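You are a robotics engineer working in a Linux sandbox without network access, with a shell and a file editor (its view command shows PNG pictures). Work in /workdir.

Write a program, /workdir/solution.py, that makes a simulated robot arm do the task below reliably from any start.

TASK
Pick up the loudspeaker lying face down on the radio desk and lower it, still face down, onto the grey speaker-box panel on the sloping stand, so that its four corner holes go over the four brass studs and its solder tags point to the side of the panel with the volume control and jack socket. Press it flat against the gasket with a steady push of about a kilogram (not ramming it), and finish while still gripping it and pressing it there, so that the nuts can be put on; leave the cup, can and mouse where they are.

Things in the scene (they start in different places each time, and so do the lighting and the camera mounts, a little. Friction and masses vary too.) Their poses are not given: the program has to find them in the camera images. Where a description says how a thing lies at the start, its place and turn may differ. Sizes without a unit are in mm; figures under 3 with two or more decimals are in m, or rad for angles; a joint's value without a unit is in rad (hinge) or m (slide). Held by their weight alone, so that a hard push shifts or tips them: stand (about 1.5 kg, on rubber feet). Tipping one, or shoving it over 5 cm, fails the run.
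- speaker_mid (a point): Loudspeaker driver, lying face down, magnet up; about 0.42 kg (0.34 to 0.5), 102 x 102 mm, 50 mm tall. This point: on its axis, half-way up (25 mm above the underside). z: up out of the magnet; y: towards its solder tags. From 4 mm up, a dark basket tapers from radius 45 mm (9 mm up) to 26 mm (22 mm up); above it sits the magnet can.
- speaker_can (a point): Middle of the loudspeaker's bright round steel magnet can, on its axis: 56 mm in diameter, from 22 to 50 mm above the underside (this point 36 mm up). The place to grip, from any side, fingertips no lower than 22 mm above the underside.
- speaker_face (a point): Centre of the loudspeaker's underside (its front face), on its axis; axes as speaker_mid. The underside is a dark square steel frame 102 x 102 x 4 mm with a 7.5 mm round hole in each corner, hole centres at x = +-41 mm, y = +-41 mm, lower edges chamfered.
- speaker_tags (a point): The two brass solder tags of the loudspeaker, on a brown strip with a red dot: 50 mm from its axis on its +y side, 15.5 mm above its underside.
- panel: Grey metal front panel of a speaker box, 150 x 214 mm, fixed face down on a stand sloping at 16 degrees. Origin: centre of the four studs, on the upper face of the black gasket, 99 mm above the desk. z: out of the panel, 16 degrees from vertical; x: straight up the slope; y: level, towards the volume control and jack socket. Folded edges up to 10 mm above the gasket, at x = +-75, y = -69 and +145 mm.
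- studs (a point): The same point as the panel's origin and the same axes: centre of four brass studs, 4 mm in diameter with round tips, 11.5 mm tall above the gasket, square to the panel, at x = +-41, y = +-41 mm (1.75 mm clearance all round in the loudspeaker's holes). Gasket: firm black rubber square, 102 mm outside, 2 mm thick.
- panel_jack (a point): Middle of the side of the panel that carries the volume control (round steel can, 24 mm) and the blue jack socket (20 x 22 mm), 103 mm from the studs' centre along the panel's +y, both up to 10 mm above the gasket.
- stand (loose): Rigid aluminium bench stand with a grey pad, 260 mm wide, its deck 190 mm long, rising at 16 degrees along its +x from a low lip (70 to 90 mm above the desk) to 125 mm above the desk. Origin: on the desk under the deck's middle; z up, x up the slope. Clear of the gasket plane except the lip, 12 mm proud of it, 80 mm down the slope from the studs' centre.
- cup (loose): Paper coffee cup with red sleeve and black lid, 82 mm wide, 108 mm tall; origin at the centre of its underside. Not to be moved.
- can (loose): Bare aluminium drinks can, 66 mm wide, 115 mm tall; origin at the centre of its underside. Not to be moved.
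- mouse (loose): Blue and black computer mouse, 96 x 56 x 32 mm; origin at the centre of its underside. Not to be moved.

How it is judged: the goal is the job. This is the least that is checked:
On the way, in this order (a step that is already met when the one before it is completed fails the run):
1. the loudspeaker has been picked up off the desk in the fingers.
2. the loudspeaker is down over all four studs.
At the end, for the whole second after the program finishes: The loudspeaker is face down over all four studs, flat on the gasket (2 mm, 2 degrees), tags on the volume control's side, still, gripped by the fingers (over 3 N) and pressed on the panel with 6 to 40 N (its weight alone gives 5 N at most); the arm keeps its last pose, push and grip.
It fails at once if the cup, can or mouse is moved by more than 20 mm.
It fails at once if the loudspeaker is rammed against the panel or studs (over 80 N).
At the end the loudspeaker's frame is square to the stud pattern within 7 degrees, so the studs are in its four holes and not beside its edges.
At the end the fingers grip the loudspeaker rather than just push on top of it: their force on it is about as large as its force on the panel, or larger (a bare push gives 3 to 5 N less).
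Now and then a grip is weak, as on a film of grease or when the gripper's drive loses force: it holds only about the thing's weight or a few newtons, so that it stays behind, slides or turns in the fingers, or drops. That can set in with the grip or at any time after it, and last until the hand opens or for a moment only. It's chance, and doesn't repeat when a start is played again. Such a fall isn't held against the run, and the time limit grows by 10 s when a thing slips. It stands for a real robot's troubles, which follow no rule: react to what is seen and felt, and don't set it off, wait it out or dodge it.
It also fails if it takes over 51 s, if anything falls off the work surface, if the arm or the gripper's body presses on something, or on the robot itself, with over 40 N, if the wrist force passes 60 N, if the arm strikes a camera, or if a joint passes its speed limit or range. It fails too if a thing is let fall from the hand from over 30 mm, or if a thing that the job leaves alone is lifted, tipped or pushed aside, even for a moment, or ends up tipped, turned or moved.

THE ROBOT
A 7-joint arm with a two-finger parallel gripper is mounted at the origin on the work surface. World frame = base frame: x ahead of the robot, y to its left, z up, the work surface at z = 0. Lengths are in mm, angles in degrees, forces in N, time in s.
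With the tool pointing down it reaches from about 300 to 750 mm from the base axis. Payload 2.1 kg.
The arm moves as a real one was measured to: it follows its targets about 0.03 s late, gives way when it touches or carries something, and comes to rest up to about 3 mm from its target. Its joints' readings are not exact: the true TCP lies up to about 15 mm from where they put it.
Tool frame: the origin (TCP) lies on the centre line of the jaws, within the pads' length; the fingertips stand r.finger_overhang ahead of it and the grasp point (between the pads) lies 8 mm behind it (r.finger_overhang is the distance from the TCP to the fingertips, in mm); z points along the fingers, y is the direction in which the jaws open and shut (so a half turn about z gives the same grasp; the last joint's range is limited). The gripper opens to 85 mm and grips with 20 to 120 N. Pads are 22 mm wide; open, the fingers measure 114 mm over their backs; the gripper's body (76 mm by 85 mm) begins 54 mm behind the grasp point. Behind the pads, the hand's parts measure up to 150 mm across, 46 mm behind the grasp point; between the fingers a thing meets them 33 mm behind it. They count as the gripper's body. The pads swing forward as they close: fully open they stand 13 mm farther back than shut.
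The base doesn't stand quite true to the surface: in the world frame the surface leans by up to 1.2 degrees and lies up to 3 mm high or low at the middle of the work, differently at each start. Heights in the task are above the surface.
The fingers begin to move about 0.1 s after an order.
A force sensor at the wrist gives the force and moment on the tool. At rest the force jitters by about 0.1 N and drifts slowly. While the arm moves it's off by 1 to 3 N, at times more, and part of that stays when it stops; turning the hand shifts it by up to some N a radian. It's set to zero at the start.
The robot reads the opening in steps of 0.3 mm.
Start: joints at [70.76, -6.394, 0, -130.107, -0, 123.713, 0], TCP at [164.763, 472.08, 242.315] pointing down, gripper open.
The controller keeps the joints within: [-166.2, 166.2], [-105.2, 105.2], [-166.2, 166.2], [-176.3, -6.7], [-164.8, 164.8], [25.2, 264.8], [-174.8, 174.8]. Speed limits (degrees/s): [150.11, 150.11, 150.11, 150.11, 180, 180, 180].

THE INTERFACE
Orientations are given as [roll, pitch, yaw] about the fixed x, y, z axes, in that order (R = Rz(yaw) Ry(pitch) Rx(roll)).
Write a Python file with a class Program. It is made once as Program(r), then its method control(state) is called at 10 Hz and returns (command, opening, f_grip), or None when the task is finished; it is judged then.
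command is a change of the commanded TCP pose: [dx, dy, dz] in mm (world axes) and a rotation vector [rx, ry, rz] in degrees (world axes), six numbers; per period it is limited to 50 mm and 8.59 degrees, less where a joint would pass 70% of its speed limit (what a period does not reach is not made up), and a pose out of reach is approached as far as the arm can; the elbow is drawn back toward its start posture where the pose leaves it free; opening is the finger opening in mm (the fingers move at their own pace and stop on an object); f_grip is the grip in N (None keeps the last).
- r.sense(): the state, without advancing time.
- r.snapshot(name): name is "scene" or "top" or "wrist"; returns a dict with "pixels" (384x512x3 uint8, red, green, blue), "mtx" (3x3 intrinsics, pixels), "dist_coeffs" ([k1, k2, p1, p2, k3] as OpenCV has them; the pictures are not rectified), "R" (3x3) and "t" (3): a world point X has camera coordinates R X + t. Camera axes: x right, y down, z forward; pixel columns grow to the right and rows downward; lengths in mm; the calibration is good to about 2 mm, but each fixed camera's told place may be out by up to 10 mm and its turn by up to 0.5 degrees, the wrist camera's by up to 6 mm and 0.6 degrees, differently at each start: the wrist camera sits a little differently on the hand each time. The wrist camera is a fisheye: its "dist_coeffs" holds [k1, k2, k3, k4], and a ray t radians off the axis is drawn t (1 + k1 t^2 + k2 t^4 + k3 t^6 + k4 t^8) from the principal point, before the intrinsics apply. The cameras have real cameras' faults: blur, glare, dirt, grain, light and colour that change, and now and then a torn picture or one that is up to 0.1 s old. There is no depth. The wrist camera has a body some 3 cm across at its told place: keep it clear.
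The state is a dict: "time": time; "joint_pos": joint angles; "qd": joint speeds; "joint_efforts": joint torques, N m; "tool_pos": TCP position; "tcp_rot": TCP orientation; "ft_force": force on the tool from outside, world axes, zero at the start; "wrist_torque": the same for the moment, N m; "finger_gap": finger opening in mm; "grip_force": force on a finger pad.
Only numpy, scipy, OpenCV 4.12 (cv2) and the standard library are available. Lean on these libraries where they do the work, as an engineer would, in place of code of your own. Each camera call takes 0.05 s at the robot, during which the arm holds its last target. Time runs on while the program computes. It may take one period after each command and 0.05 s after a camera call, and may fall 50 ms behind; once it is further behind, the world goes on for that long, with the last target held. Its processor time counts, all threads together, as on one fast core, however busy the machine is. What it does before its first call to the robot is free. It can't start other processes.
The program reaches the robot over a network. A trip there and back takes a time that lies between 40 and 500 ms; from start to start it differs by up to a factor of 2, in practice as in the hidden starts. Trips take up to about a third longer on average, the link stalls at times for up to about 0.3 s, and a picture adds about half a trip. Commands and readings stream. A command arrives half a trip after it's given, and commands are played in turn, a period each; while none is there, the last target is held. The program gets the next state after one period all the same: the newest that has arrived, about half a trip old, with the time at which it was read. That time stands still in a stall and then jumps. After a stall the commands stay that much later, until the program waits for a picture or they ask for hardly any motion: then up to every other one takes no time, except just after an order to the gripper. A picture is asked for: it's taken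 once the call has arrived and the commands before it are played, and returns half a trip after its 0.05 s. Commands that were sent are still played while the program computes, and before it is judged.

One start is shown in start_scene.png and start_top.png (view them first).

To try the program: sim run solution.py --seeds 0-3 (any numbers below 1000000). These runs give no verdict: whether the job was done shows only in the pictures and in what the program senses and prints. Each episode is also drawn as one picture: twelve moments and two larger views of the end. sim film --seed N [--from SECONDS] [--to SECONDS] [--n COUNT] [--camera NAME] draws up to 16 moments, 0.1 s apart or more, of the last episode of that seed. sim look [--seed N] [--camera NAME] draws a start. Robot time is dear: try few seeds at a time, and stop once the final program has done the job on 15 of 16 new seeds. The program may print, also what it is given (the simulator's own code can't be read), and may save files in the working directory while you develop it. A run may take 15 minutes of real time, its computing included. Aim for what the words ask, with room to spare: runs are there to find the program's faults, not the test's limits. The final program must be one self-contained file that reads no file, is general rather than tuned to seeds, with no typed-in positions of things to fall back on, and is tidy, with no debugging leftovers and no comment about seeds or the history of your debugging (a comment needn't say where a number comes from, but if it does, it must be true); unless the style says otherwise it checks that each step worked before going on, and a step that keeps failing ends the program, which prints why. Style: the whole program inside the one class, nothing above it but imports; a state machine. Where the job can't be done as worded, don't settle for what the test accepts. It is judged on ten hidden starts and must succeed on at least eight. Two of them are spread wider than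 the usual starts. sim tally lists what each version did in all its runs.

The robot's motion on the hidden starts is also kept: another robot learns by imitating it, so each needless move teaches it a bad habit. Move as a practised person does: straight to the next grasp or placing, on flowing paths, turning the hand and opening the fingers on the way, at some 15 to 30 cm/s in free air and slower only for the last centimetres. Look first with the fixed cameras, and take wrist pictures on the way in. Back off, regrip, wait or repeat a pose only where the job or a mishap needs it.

View /workdir/start_scene.png

View /workdir/start_top.png

```bash
cd /workdir; ls -la; sim --help; sim run --help; sim look --help; sim film --help; nproc; python3 -c "import cv2,scipy,numpy;print(cv2.__version__,scipy.__version__,numpy.__version__)"
```

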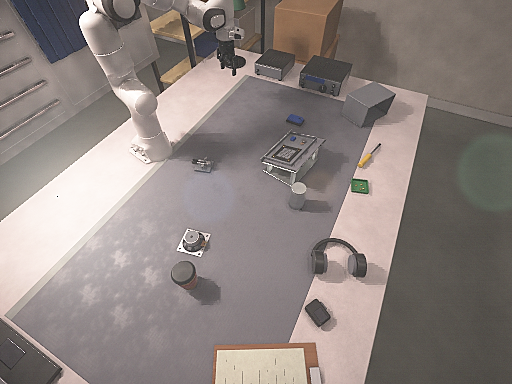

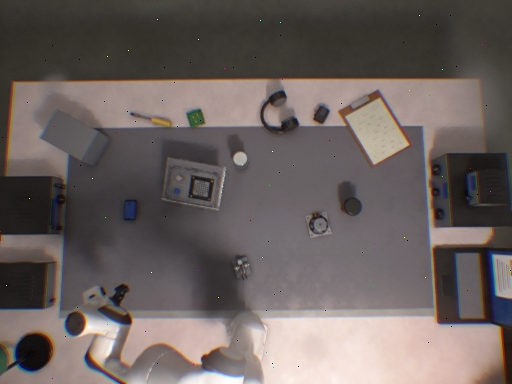

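```text
total 548
drwxr-xr-x  3 agent agent   4096 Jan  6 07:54 .
drwxr-xr-x 23 root  root    4096 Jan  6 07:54 ..
drwxr-xr-x  2 agent agent   4096 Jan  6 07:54 pics
-rw-r--r--  1 agent agent 314525 Jan  1  1970 start_scene.png
-rw-r--r--  1 agent agent 233416 Jan  1  1970 start_top.png
usage: sim [-h] {run,look,film,tally} ...

positional arguments:
  {run,look,film,tally}

options:
  -h, --help            show this help message and exit
usage: sim run [-h] [--seeds SEEDS] [--film] program

positional arguments:
  program

options:
  -h, --help     show this help message and exit
  --seeds SEEDS
  --film
usage: sim look [-h] [--seed SEED] [--camera CAMERA]

options:
  -h, --help       show this help message and exit
  --seed SEED
  --camera CAMERA
usage: sim film [-h] [--seed SEED] [--from START] [--to STOP] [--n N]
                [--camera CAMERA]

options:
  -h, --help       show this help message and exit
  --seed SEED
  --from START
  --to STOP
  --n N
  --camera CAMERA
4
4.12.0 1.16.1 2.3.5
```

```bash
cd /workdir; for s in 1 2 3; do sim look --seed $s --camera top; done; sim look --seed 1 --camera wrist; sim look --seed 1; ls -la pics; python3 -c "import matplotlib; print('mpl')"; python3 -c "import PIL; print('pil')"
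```

```text
picture: /workdir/pics/look_1.png
picture: /workdir/pics/look_2.png
picture: /workdir/pics/look_3.png
picture: /workdir/pics/look_4.png
picture: /workdir/pics/look_5.png
total 1396
drwxr-xr-x 2 agent agent   4096 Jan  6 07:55 .
drwxr-xr-x 3 agent agent   4096 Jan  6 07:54 ..
-rw-r--r-- 1 agent agent 238896 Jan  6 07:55 look_1.png
-rw-r--r-- 1 agent agent 417349 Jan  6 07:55 look_2.png
-rw-r--r-- 1 agent agent 294030 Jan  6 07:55 look_3.png
-rw-r--r-- 1 agent agent 192202 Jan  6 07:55 look_4.png
-rw-r--r-- 1 agent agent 271862 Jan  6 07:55 look_5.png
pil
Traceback (most recent call last):
  File "<string>", line 1, in <module>
    import matplotlib; print('mpl')
    ^^^^^^^^^^^^^^^^^
ModuleNotFoundError: No module named 'matplotlib'
```

View /workdir/pics/look_1.png

View /workdir/pics/look_2.png

View /workdir/pics/look_3.png

View /workdir/pics/look_4.png

View /workdir/pics/look_5.png

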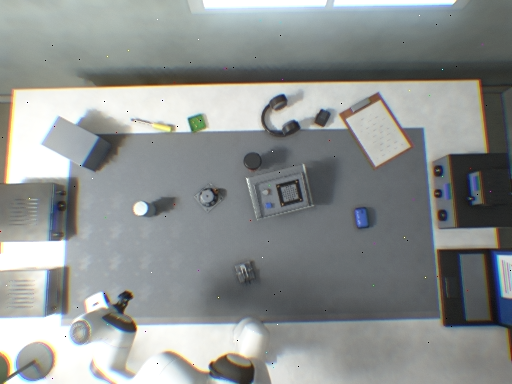

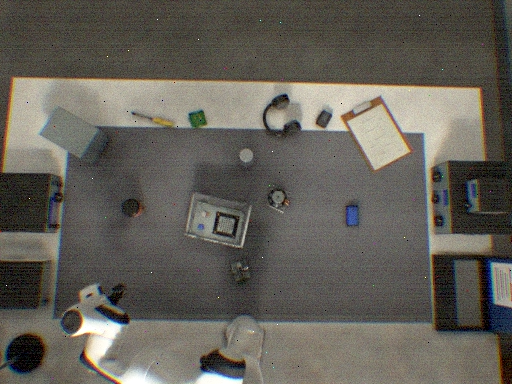

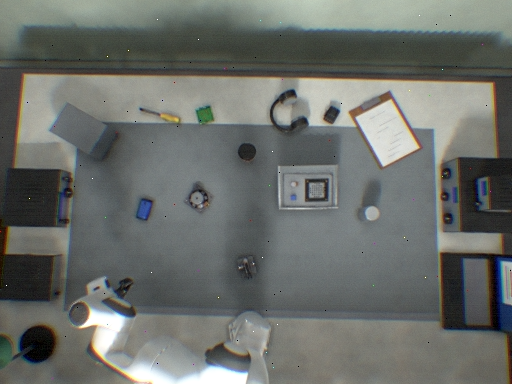

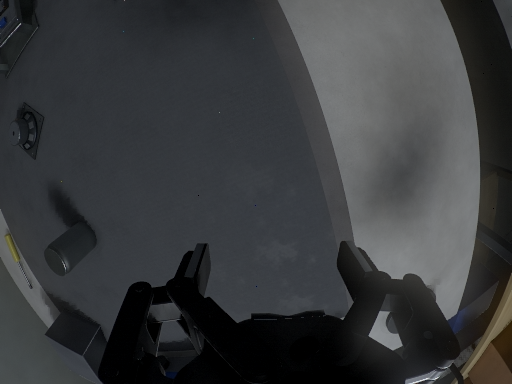

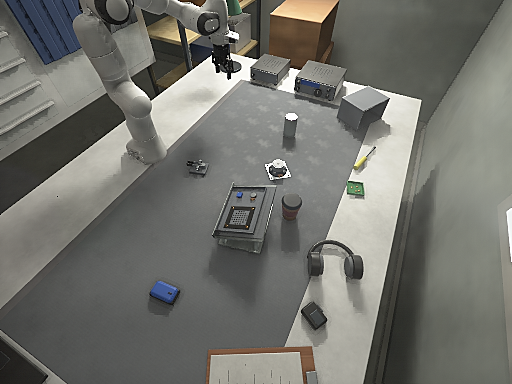

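```bash
cd /workdir; mkdir -p dev data; cat > dev/dump.py <<'E'
import numpy as np, pickle, time, os
class Program:
    def __init__(s,r):
        s.r=r
    def control(s,st):
        r=s.r
        d={'state':st}
        for n in ('top','scene','wrist'):
            d[n]=r.snapshot(n); print(n, r.sense()['time'])
        d['top2']=r.snapshot('top')
        k=len([f for f in os.listdir('/workdir/data') if f.startswith('start')])
        name='/workdir/data/start_%d.pkl'%int(abs(d['top']['t'][0]*1000))
        pickle.dump(d,open(name,'wb'))
        print(name, r.finger_overhang,[a for a in dir(r) if a[0]!='_'])
        print(st)
        for n in ('top','scene','wrist'):
            print({k:v for k,v in d[n].items() if k!='pixels'})
        return None
E
time sim run dev/dump.py --seeds 0-1
```

```text
seed 0: ran (1.8 s)
  peaks (forces smoothed over 0.04 s; joint_speed as a share of its limit): {'wrist_N': 0.03, 'joint_speed': 0.0}
  printed:
    top 0.1
    scene 0.225
    wrist 0.3583
    /workdir/data/start_52490.pkl 11.0 ['PlanningError', 'finger_overhang', 'sense', 'snapshot']
    {'time': 0.0, 'joint_pos': array([ 7.07502095e+01, -6.44128606e+00,  1.07075960e-04, -1.30247038e+02,
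           -3.74017442e-03,  1.23738720e+02,  1.17545198e-04]), 'qd': array([-0.13037042, -0.03886281, -0.11114239,  0.00104489,  0.06598942,
            0.19128629,  0.02460348]), 'joint_efforts': array([ -0.04274368, -27.44459411,  -0.14715551,  23.53051035,
             0.65763087,   2.56815074,   0.10056837]), 'tool_pos': array([164.58693801, 471.27822017, 241.65975063]), 'tcp_rot': array([1.79996880e+02, 6.70324538e-02, 7.07522756e+01]), 'ft_force': array([0., 0., 0.]), 'wrist_torque': array([-0.00225132, -0.00145624, -0.00338634]), 'grip_force': 0.0, 'finger_gap': 85.39999999999999}
    {'mtx': array([[345.69066667,   0.        , 259.22266667],
           [  0.        , 345.25333333, 191.72933333],
           [  0.        ,   0.        ,   1.        ]]), 'dist_coeffs': array([-0.0562 ,  0.06441,  0.0006 ,  0.00081, -0.02084]), 'R': array([[-0.01017913, -0.9998944 , -0.0103718 ],
           [-0.99196287,  0.01140552, -0.12601424],
           [ 0.12611923,  0.00900573, -0.99197421]]), 't': array([ -52.49038533,  626.69272807, 1507.64550498])}
    {'mtx': array([[264.21333333,   0.        , 255.5       ],
           [  0.        , 264.21333333, 191.5       ],
           [  0.        ,   0.        ,   1.        ]]), 'dist_coeffs': array([-0.0033,  0.0014,  0.    ,  0.    ,  0.    ]), 'R': array([[ 0.88736871,  0.46104379,  0.00392508],
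           [ 0.37070663, -0.70838369, -0.60064061],
           [-0.27414116,  0.53444474, -0.7995095 ]]), 't': array([-515.38932727, -202.42274648, 1360.59416607])}
    {'mtx': array([[238.848 ,   0.    , 252.9528],
           [  0.    , 238.96  , 192.5752],
           [  0.    ,   0.    ,   1.    ]]), 'dist_coeffs': array([-0.0221 , -0.00037, -0.00071, -0.00026]), 'R': array([[-9.44101341e-01,  3.29655333e-01,  1.38029266e-04],
           [ 3.11749983e-01,  8.92685857e-01,  3.25459535e-01],
           [ 1.07166255e-01,  3.07309814e-01, -9.45555959e-01]]), 't': array([  18.44206251, -512.58160176,  217.59344471])}
seed 1: ran (1.97 s)
  peaks (forces smoothed over 0.04 s; joint_speed as a share of its limit): {'wrist_N': 0.03, 'joint_speed': 0.0}
  printed:
    top 0.1333
    scene 0.3083
    wrist 0.4667
    /workdir/data/start_24202.pkl 11.0 ['PlanningError', 'finger_overhang', 'sense', 'snapshot']
    {'time': 0.0, 'joint_pos': array([ 7.07524881e+01, -6.44101722e+00, -2.66428289e-04, -1.30246862e+02,
           -3.79295816e-03,  1.23738792e+02, -4.21215071e-05]), 'qd': array([-0.10511337, -0.01573069,  0.11778726,  0.08811676,  0.05106788,
            0.10535427,  0.06116337]), 'joint_efforts': array([ -0.36970484, -26.99198603,  -0.49688946,  23.69900408,
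             0.67534182,   2.60936554,   0.10208633]), 'tool_pos': array([164.57173046, 471.2847923 , 241.65891468]), 'tcp_rot': array([1.79996878e+02, 6.70520875e-02, 7.07543721e+01]), 'ft_force': array([0., 0., 0.]), 'wrist_torque': array([ 0.00334167, -0.0076456 ,  0.00226203]), 'grip_force': 0.0, 'finger_gap': 85.39999999999999}
    {'mtx': array([[345.69066667,   0.        , 259.22266667],
           [  0.        , 345.25333333, 191.72933333],
           [  0.        ,   0.        ,   1.        ]]), 'dist_coeffs': array([-0.0562 ,  0.06441,  0.0006 ,  0.00081, -0.02084]), 'R': array([[-0.01998991, -0.99978432, -0.00563201],
           [-0.99291904,  0.02051178, -0.11700876],
           [ 0.11709905,  0.00325314, -0.99311491]]), 't': array([ -24.20234206,  618.43236204, 1530.62460284])}
    {'mtx': array([[264.21333333,   0.        , 255.5       ],
           [  0.        , 264.21333333, 191.5       ],
           [  0.        ,   0.        ,   1.        ]]), 'dist_coeffs': array([-0.0033,  0.0014,  0.    ,  0.    ,  0.    ]), 'R': array([[ 0.89109969,  0.45373575, -0.00807503],
           [ 0.34865149, -0.69589619, -0.6278301 ],
           [-0.29048834,  0.55664384, -0.77830853]]), 't': array([-525.70797008, -187.81747712, 1345.89723828])}
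    {'mtx': array([[238.848 ,   0.    , 252.9528],
           [  0.    , 238.96  , 192.5752],
           [  0.    ,   0.    ,   1.    ]]), 'dist_coeffs': array([-0.0221 , -0.00037, -0.00071, -0.00026]), 'R': array([[-9.44112431e-01,  3.29623572e-01,  1.37352534e-04],
           [ 3.11719886e-01,  8.92696827e-01,  3.25458272e-01],
           [ 1.07156104e-01,  3.07312016e-01, -9.45556394e-01]]), 't': array([  18.44678166, -512.58262514,  217.59664969])}
2 run

real	0m5.770s
user	0m0.039s
sys	0m0.000s
```

```bash
cd /workdir; rm data/*; sim run dev/dump.py --seeds 0-19 | grep -E "start_|^seed" | paste - - | awk '{print $2,$6}' | tr -d : | while read s f; do mv $f data/s$s.pkl; done; ls data; cat > dev/m1.py <<'E'
import pickle,numpy as np,cv2
from scipy.spatial.transform import Rotation as Ro
d=pickle.load(open('data/s0.pkl','rb'))
st=d['state'];Rt=Ro.from_euler('xyz',st['tcp_rot'],degrees=True).as_matrix()
w=d['wrist'];C=-w['R'].T@w['t']
print(Rt.T@(C-st['tool_pos']), Rt.T@w['R'].T)
for n in ('top','scene'):
    w=d[n];print(-w['R'].T@w['t'])
ims=[]
for s in range(20):
    d=pickle.load(open(f'data/s{s}.pkl','rb'))
    ims.append(cv2.resize(d['top']['pixels'][120:300,100:400,::-1],None,fx=1.6,fy=1.6,interpolation=cv2.INTER_CUBIC))
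cv2.imwrite('pics/a.png',np.vstack([np.hstack(ims[i*4:i*4+4]) for i in range(5)]))
E
python3 dev/m1.py
```

View /workdir/pics/a.png

```text
s0.pkl
s1.pkl
s10.pkl
s11.pkl
s12.pkl
s13.pkl
s14.pkl
s15.pkl
s16.pkl
s17.pkl
s18.pkl
s19.pkl
s2.pkl
s3.pkl
s4.pkl
s5.pkl
s6.pkl
s7.pkl
s8.pkl
s9.pkl
[ -85.48777524   18.47304314 -130.80812035] [[ 2.15637457e-06  9.45174554e-01  3.26565556e-01]
 [-9.99999981e-01  6.48973272e-05 -1.81228322e-04]
 [-1.92485630e-04 -3.26565550e-01  9.45174537e-01]]
[ 430.97852324  -73.21004702 1573.97324824]
[ 905.3746798  -632.93831602  968.24758662]
```

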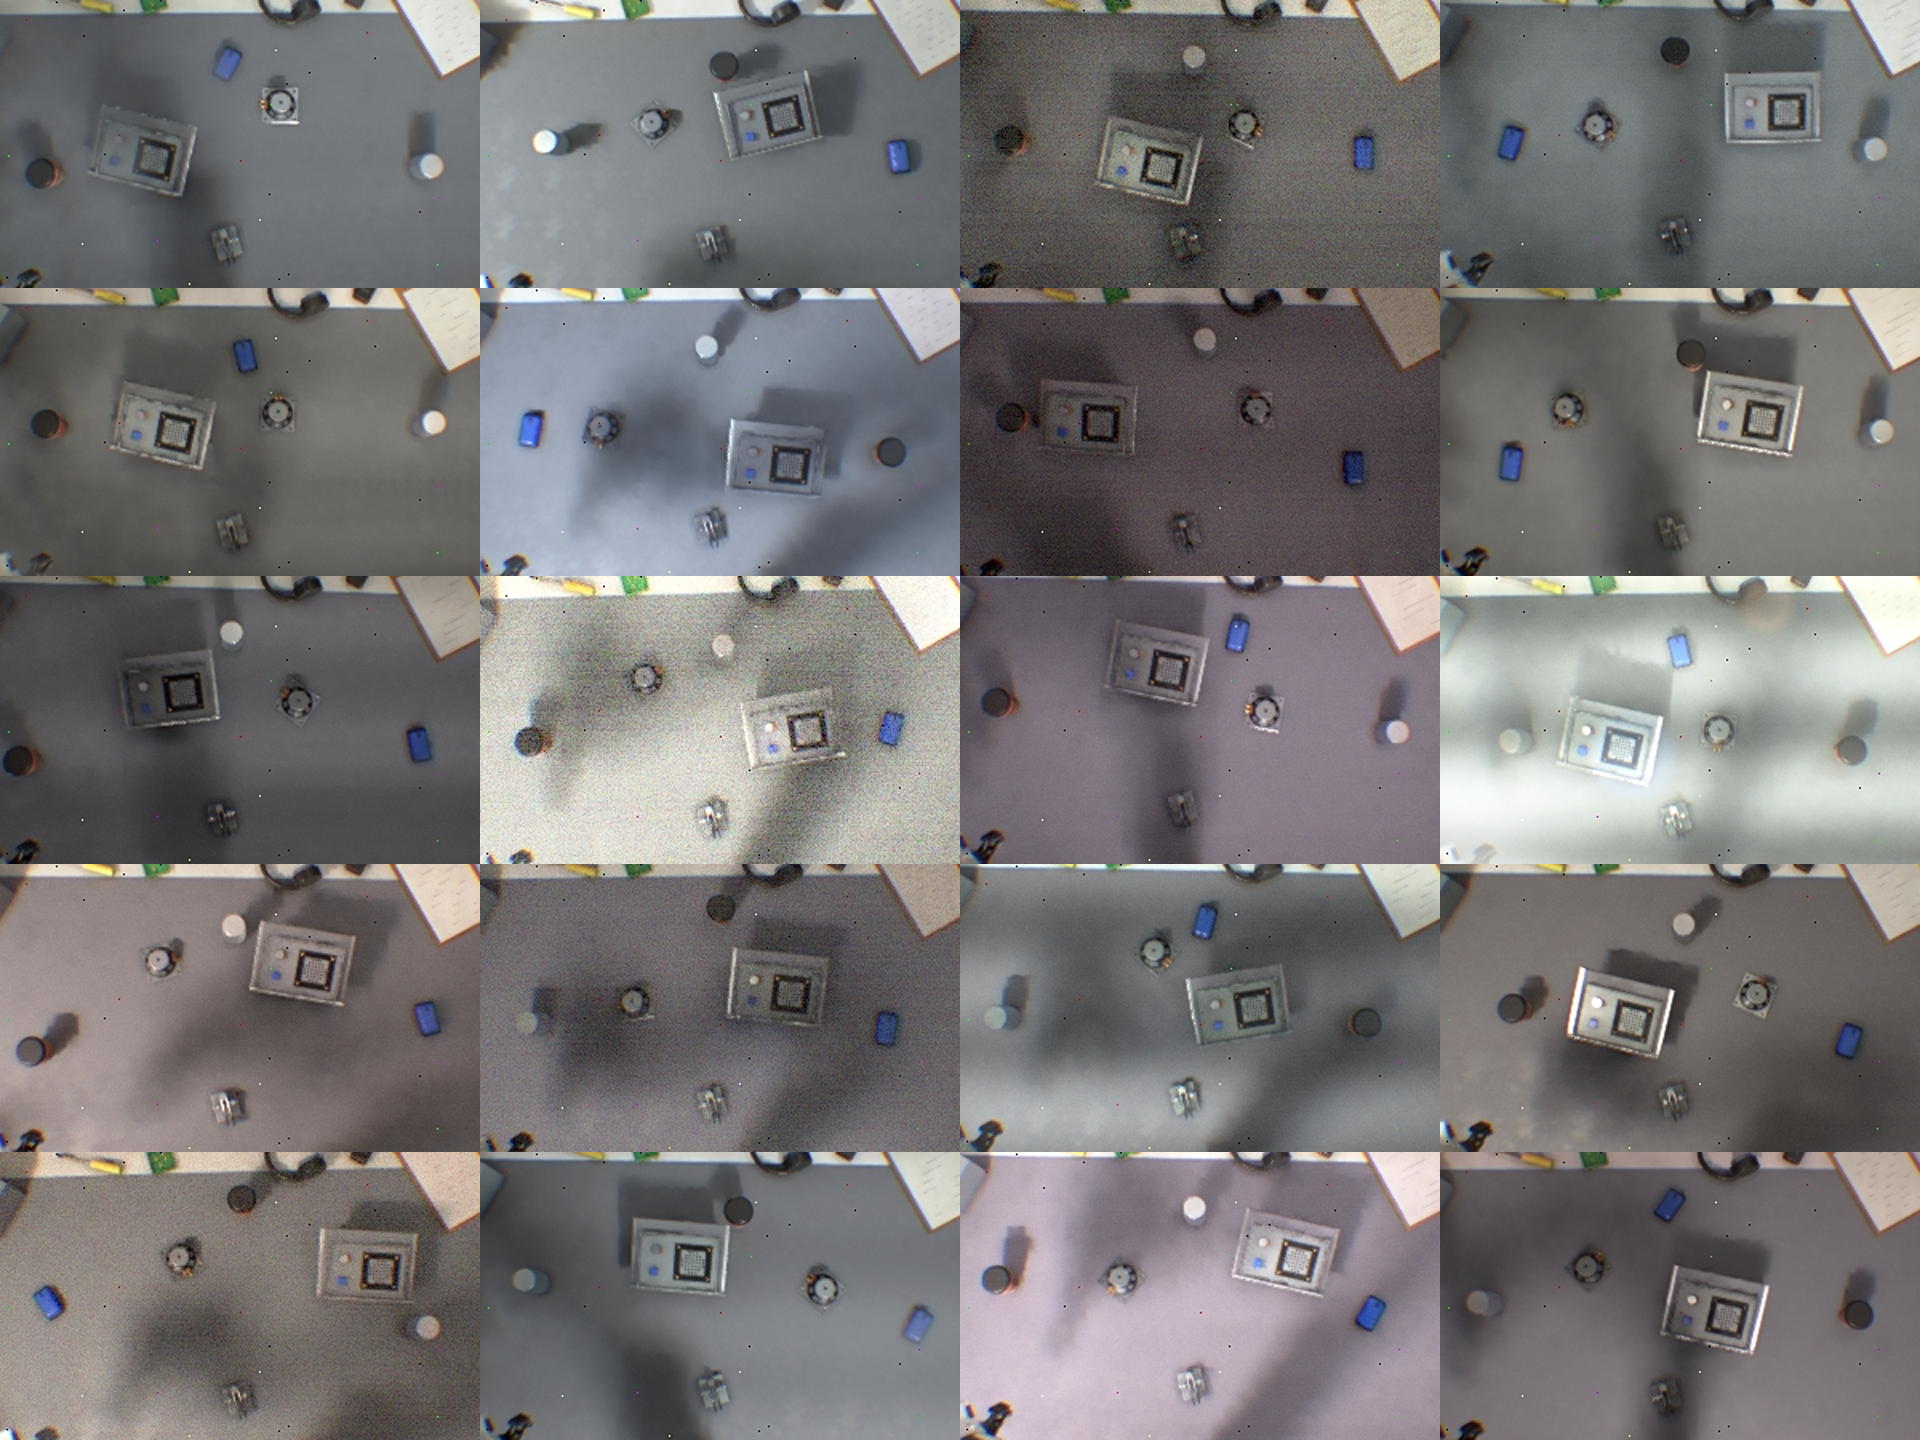

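```bash
cd /workdir; cat > dev/coarse.py <<'E'
import pickle,numpy as np,cv2,time
from scipy.spatial.transform import Rotation as Ro
def proj(c,X):
    P=X.reshape(-1,3)@c['R'].T+c['t']
    x=P[:,:2]/P[:,2:];k1,k2,p1,p2,k3=c['dist_coeffs'];r2=(x**2).sum(1,keepdims=True)
    x=x*(1+r2*(k1+r2*(k2+r2*k3)))
    return (x*np.diag(c['mtx'])[:2]+c['mtx'][:2,2]).reshape(X.shape[:-1]+(2,)).astype(np.float32)
S=3.
xs=np.arange(220,820,S);ys=np.arange(-600,600,S)
def ortho(c,z,xs=xs,ys=ys):
    X,Y=np.meshgrid(xs,ys);return cv2.remap(c['pixels'],proj(c,np.dstack([X,Y,0*X+z])),None,cv2.INTER_LINEAR)
def best(m,r=12):
    _,v,_,l=cv2.minMaxLoc(m);m=m.copy();cv2.circle(m,l,r,-1,-1);return v,m.max(),l
def coarse(c):
    g=np.log(ortho(c,32).astype(np.float32).mean(2)+10)
    u=np.arange(-19,20)*S;U,V=np.meshgrid(u,u);r=np.hypot(U,V)
    T=cv2.GaussianBlur(np.where(r<28,0.3,np.where(r<43,-1,0)).astype(np.float32),(0,0),1)
    a=best(cv2.matchTemplate(g,T,cv2.TM_CCOEFF_NORMED));sp=(xs[a[2][0]+19],ys[a[2][1]+19])
    g=np.log(ortho(c,99).astype(np.float32).mean(2)+10)
    u=np.arange(-21,22)*S;U,V=np.meshgrid(u,u);res=[]
    for y in np.radians(np.arange(-45,45,5)):
        p=(U*np.cos(y)+V*np.sin(y))/.96;q=-U*np.sin(y)+V*np.cos(y);m=np.maximum(abs(p),abs(q))
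        T=cv2.GaussianBlur(-((m<51)&(m>34)).astype(np.float32),(0,0),1)
        res.append(best(cv2.matchTemplate(g,T,cv2.TM_CCOEFF_NORMED))+(y,))
    b=max(res);return sp,a[:2],(xs[b[2][0]+21],ys[b[2][1]+21],np.degrees(b[3])),b[:2]
if __name__=='__main__':
    rows=[]
    for s in range(20):
        d=pickle.load(open(f'data/s{s}.pkl','rb'));t=time.time()
        sp,a,pn,b=coarse(d['top']);print(s,sp,np.round(a,2),np.round(pn),np.round(b,2),time.time()-t)
        u=np.arange(-80,80,.8)
        rows.append(np.hstack([ortho(d['top'],20,sp[0]+u,sp[1]+u),ortho(d['scene'],20,sp[0]+u,sp[1]+u),ortho(d['top'],99,pn[0]+u*1.8,pn[1]+u*1.8)]))
    rows.append(rows[0]*0)
    cv2.imwrite('pics/a.png',np.vstack([np.hstack(rows[i*3:i*3+3]) for i in range(7)])[...,::-1])
E
python3 dev/coarse.py
```

View /workdir/pics/a.png

```text
0 (np.float64(661.0), np.float64(-129.0)) [0.67 0.34] [505. 213. -15.] [0.82 0.41] 0.06775879859924316
1 (np.float64(601.0), np.float64(198.0)) [0.51 0.41] [ 604. -168.   10.] [0.93 0.49] 0.056223392486572266
2 (np.float64(610.0), np.float64(-141.0)) [0.67 0.43] [478.  87. -10.] [0.89 0.38] 0.05494070053100586
3 (np.float64(571.0), np.float64(243.0)) [0.66 0.44] [ 610. -288.    0.] [0.95 0.43] 0.05528521537780762
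4 (np.float64(598.0), np.float64(-102.0)) [0.75 0.43] [532. 177. -10.] [0.91 0.41] 0.053293704986572266
5 (np.float64(553.0), np.float64(321.0)) [0.5  0.48] [ 436. -198.   -5.] [0.91 0.39] 0.05636882781982422
6 (np.float64(613.0), np.float64(-180.0)) [0.63 0.46] [562. 246.   0.] [0.91 0.42] 0.054808855056762695
7 (np.float64(601.0), np.float64(333.0)) [0.65 0.48] [ 571. -219.  -10.] [0.94 0.41] 0.05519223213195801
8 (np.float64(598.0), np.float64(-189.0)) [0.63 0.45] [607. 129.  10.] [0.91 0.39] 0.051156044006347656
9 (np.float64(682.0), np.float64(207.0)) [0.68 0.33] [ 517. -243.    5.] [0.85 0.37] 0.07686233520507812
10 (np.float64(547.0), np.float64(-201.0)) [0.64 0.39] [649.  69. -10.] [0.92 0.36] 0.07257866859436035
11 (np.float64(502.0), np.float64(-102.0)) [0.76 0.35] [451. 162. -10.] [0.83 0.42] 0.05622506141662598
12 (np.float64(676.0), np.float64(222.0)) [0.54 0.54] [ 640. -213.  -10.] [0.89 0.5 ] 0.055641889572143555
13 (np.float64(568.0), np.float64(252.0)) [0.71 0.46] [ 577. -192.  -10.] [0.87 0.44] 0.056468963623046875
14 (np.float64(679.0), np.float64(123.0)) [0.65 0.52] [ 517. -156.   10.] [0.94 0.4 ] 0.05486440658569336
15 (np.float64(568.0), np.float64(-204.0)) [0.64 0.5 ] [484. 138. -10.] [0.91 0.43] 0.05495500564575195
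16 (np.float64(664.0), np.float64(171.0)) [0.57 0.39] [ 604. -387.   -5.] [0.9  0.41] 0.05723094940185547
17 (np.float64(547.0), np.float64(-273.0)) [0.66 0.43] [607.  90.  -5.] [0.94 0.38] 0.05602860450744629
18 (np.float64(571.0), np.float64(237.0)) [0.52 0.4 ] [ 616. -255.  -15.] [0.9  0.44] 0.05656027793884277
19 (np.float64(637.0), np.float64(255.0)) [0.7  0.39] [ 493. -138.  -10.] [0.91 0.39] 0.05736875534057617
```

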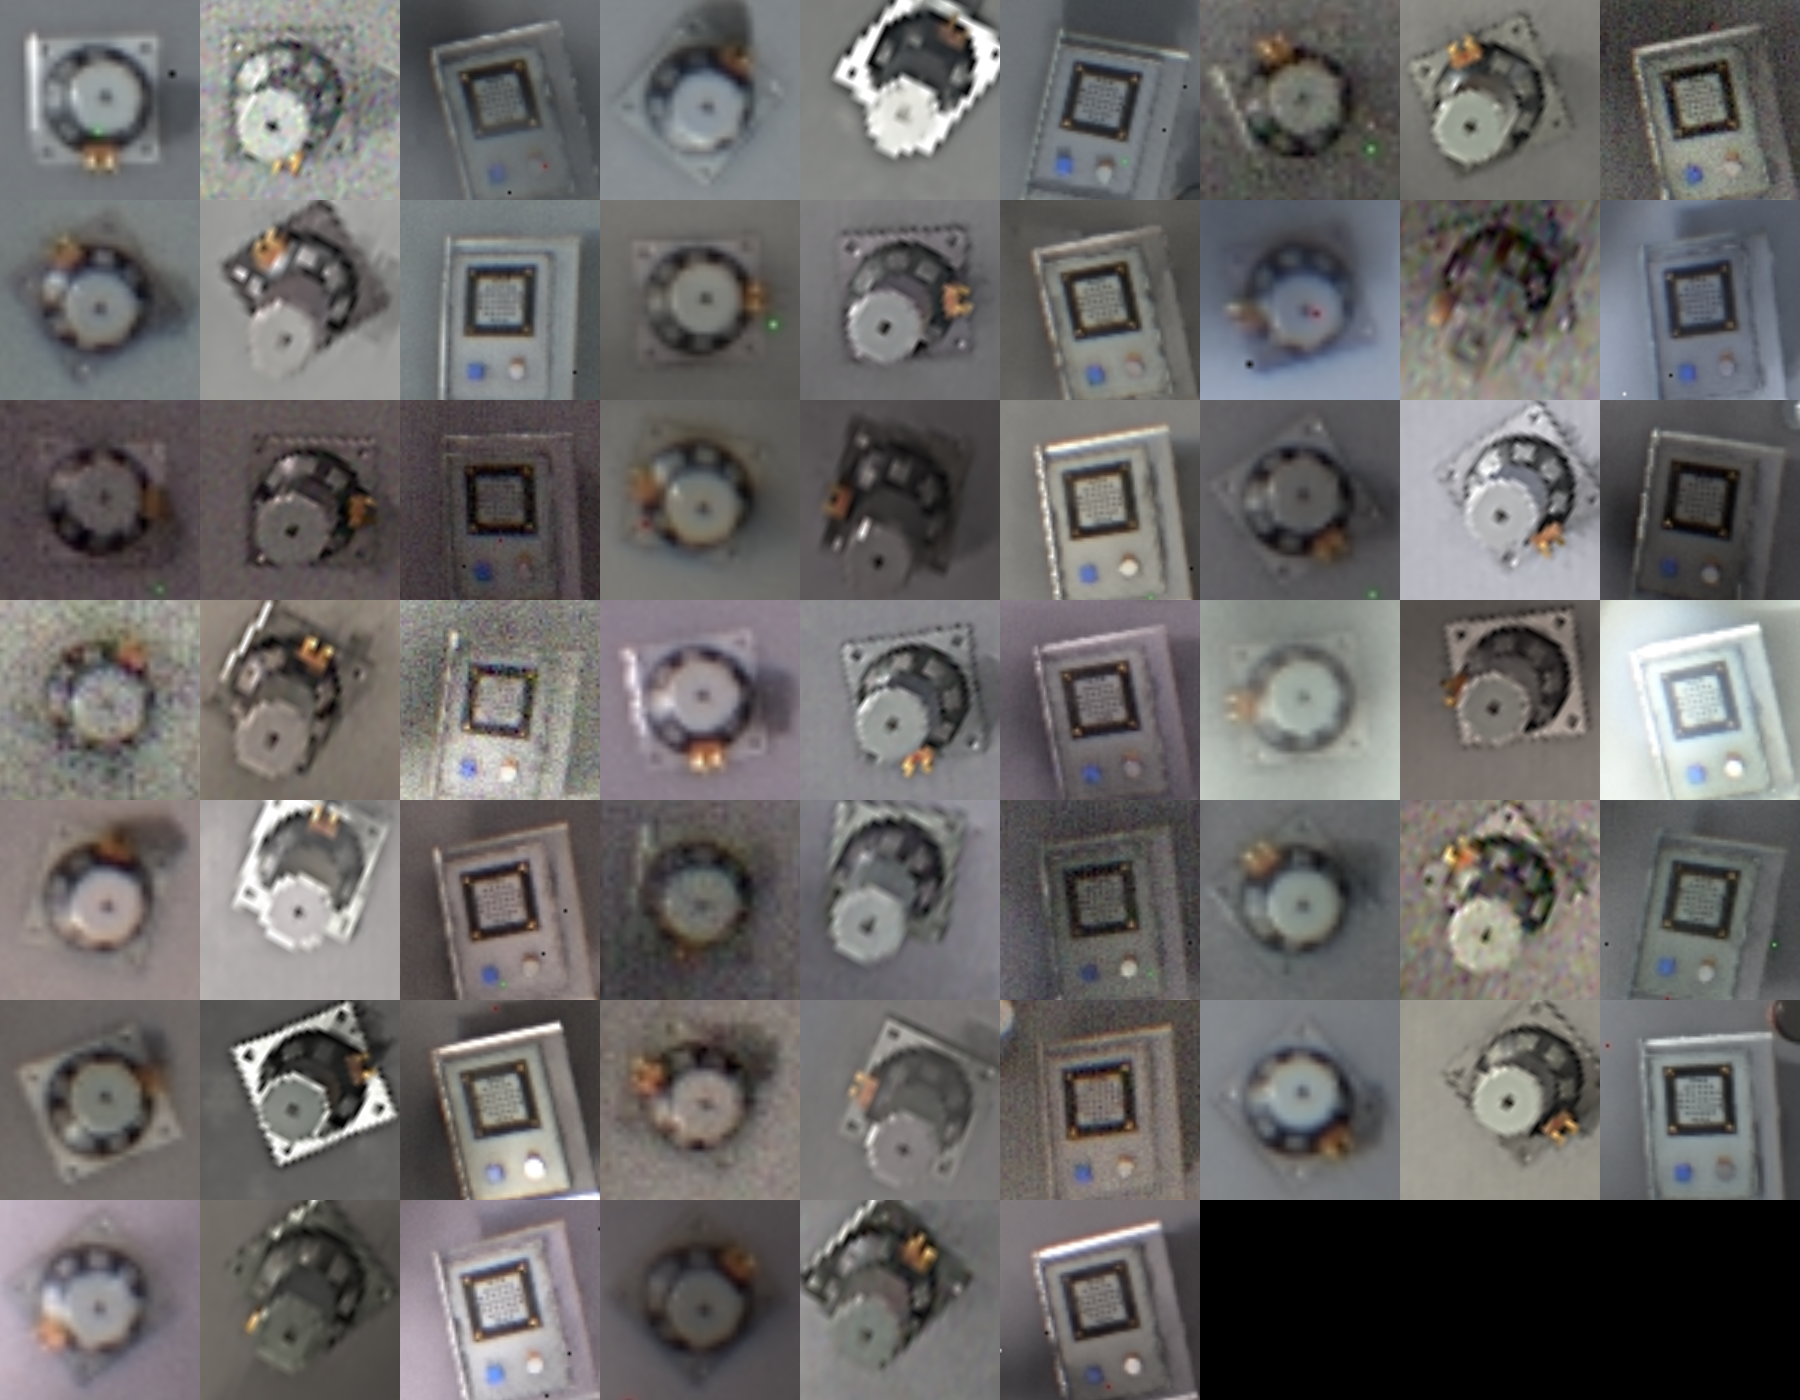

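```bash
cd /workdir; python3 - <<'E'
src=open('dev/coarse.py').read().split("if __name__")[0]
open('dev/explore.py','w').write(src+'''
class Program:
    def __init__(s,r):
        s.r=r;s.g=None;s.open=85;s.log=[];s.pics=[]
    def control(s,st):
        s.st=st
        if s.g is None:
            s.p=st['tool_pos'].copy();s.R=Ro.from_euler('xyz',st['tcp_rot'],degrees=True);s.g=s.run()
        s.log.append((st,s.p.copy(),s.R.as_matrix()))
        c=next(s.g,None)
        if c is None:
            pickle.dump((s.log,s.pics),open('/workdir/data/e_%d.pkl'%int(abs(s.top['t'][0]*1000)),'wb'));return None
        return c,s.open,60
    def move(s,p,R,v=250):
        p0,R0=s.p.copy(),s.R;rv=(R*R0.inv()).as_rotvec(degrees=True)
        n=int(max(np.linalg.norm(p-p0)/v*15,np.linalg.norm(rv)/5,4))
        f=np.linspace(0,1,n+1);f=np.diff(f*f*(3-2*f))
        for k in f:
            s.p=s.p+k*(p-p0);s.R=Ro.from_rotvec(k*rv,degrees=True)*s.R
            yield np.r_[k*(p-p0),k*rv]
    def pic(s):
        for i in range(2): yield np.zeros(6)
        c=s.r.snapshot('wrist');s.pics.append((c,s.r.sense()))
    def run(s):
        s.top=s.r.snapshot('top');sp,_,pn,_=coarse(s.top);print(sp,pn)
        D=lambda y:Ro.from_euler('xyz',[180,0,y],degrees=True)
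        yield from s.move(np.r_[sp,200],D(0));yield from s.pic()
        yield from s.move(np.r_[sp,130],D(0));yield from s.pic()
        yield from s.move(np.r_[sp,85],D(0));yield from s.pic()
        yield from s.move(np.r_[sp,220],D(0))
        P=Ro.from_euler('ZY',[pn[2],-16],degrees=True)
        for h in (130,85):
            yield from s.move(np.r_[pn[:2],99]+P.apply([0,0,h]),P*D(0));yield from s.pic()
        yield from s.move(np.r_[pn[:2],99]+P.apply([0,0,100]),P*D(90));yield from s.pic()
''')
E
sim run dev/explore.py --seeds 0-1; ls data/e_*; cat > dev/m2.py <<'E'
import pickle,numpy as np,cv2,glob
for i,f in enumerate(sorted(glob.glob('data/e_*'))):
    log,pics=pickle.load(open(f,'rb'))
    ims=[cv2.resize(c['pixels'][...,::-1],None,fx=1.3,fy=1.3) for c,_ in pics]
    cv2.imwrite(f'pics/b{i}.png',np.vstack([np.hstack(ims[:3]),np.hstack(ims[3:])]))
E
python3 dev/m2.py
```

View /workdir/pics/b0.png

View /workdir/pics/b1.png

```text
seed 0: ran (14.21 s)
  peaks (forces smoothed over 0.04 s; joint_speed as a share of its limit): {'wrist_N': 3.79, 'joint_speed': 0.41}
  printed:
    (np.float64(661.0), np.float64(-129.0)) (np.float64(505.0), np.float64(213.0), np.float64(-14.999999999999998))
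seed 1: ran (12.66 s)
  peaks (forces smoothed over 0.04 s; joint_speed as a share of its limit): {'wrist_N': 3.72, 'joint_speed': 0.43}
  printed:
    (np.float64(601.0), np.float64(198.0)) (np.float64(604.0), np.float64(-168.0), np.float64(10.0))
seed 0 drawn, picture: /workdir/pics/film_24_0.png
seed 1 drawn, picture: /workdir/pics/film_24_1.png
2 run
data/e_24202.pkl
data/e_52490.pkl
```

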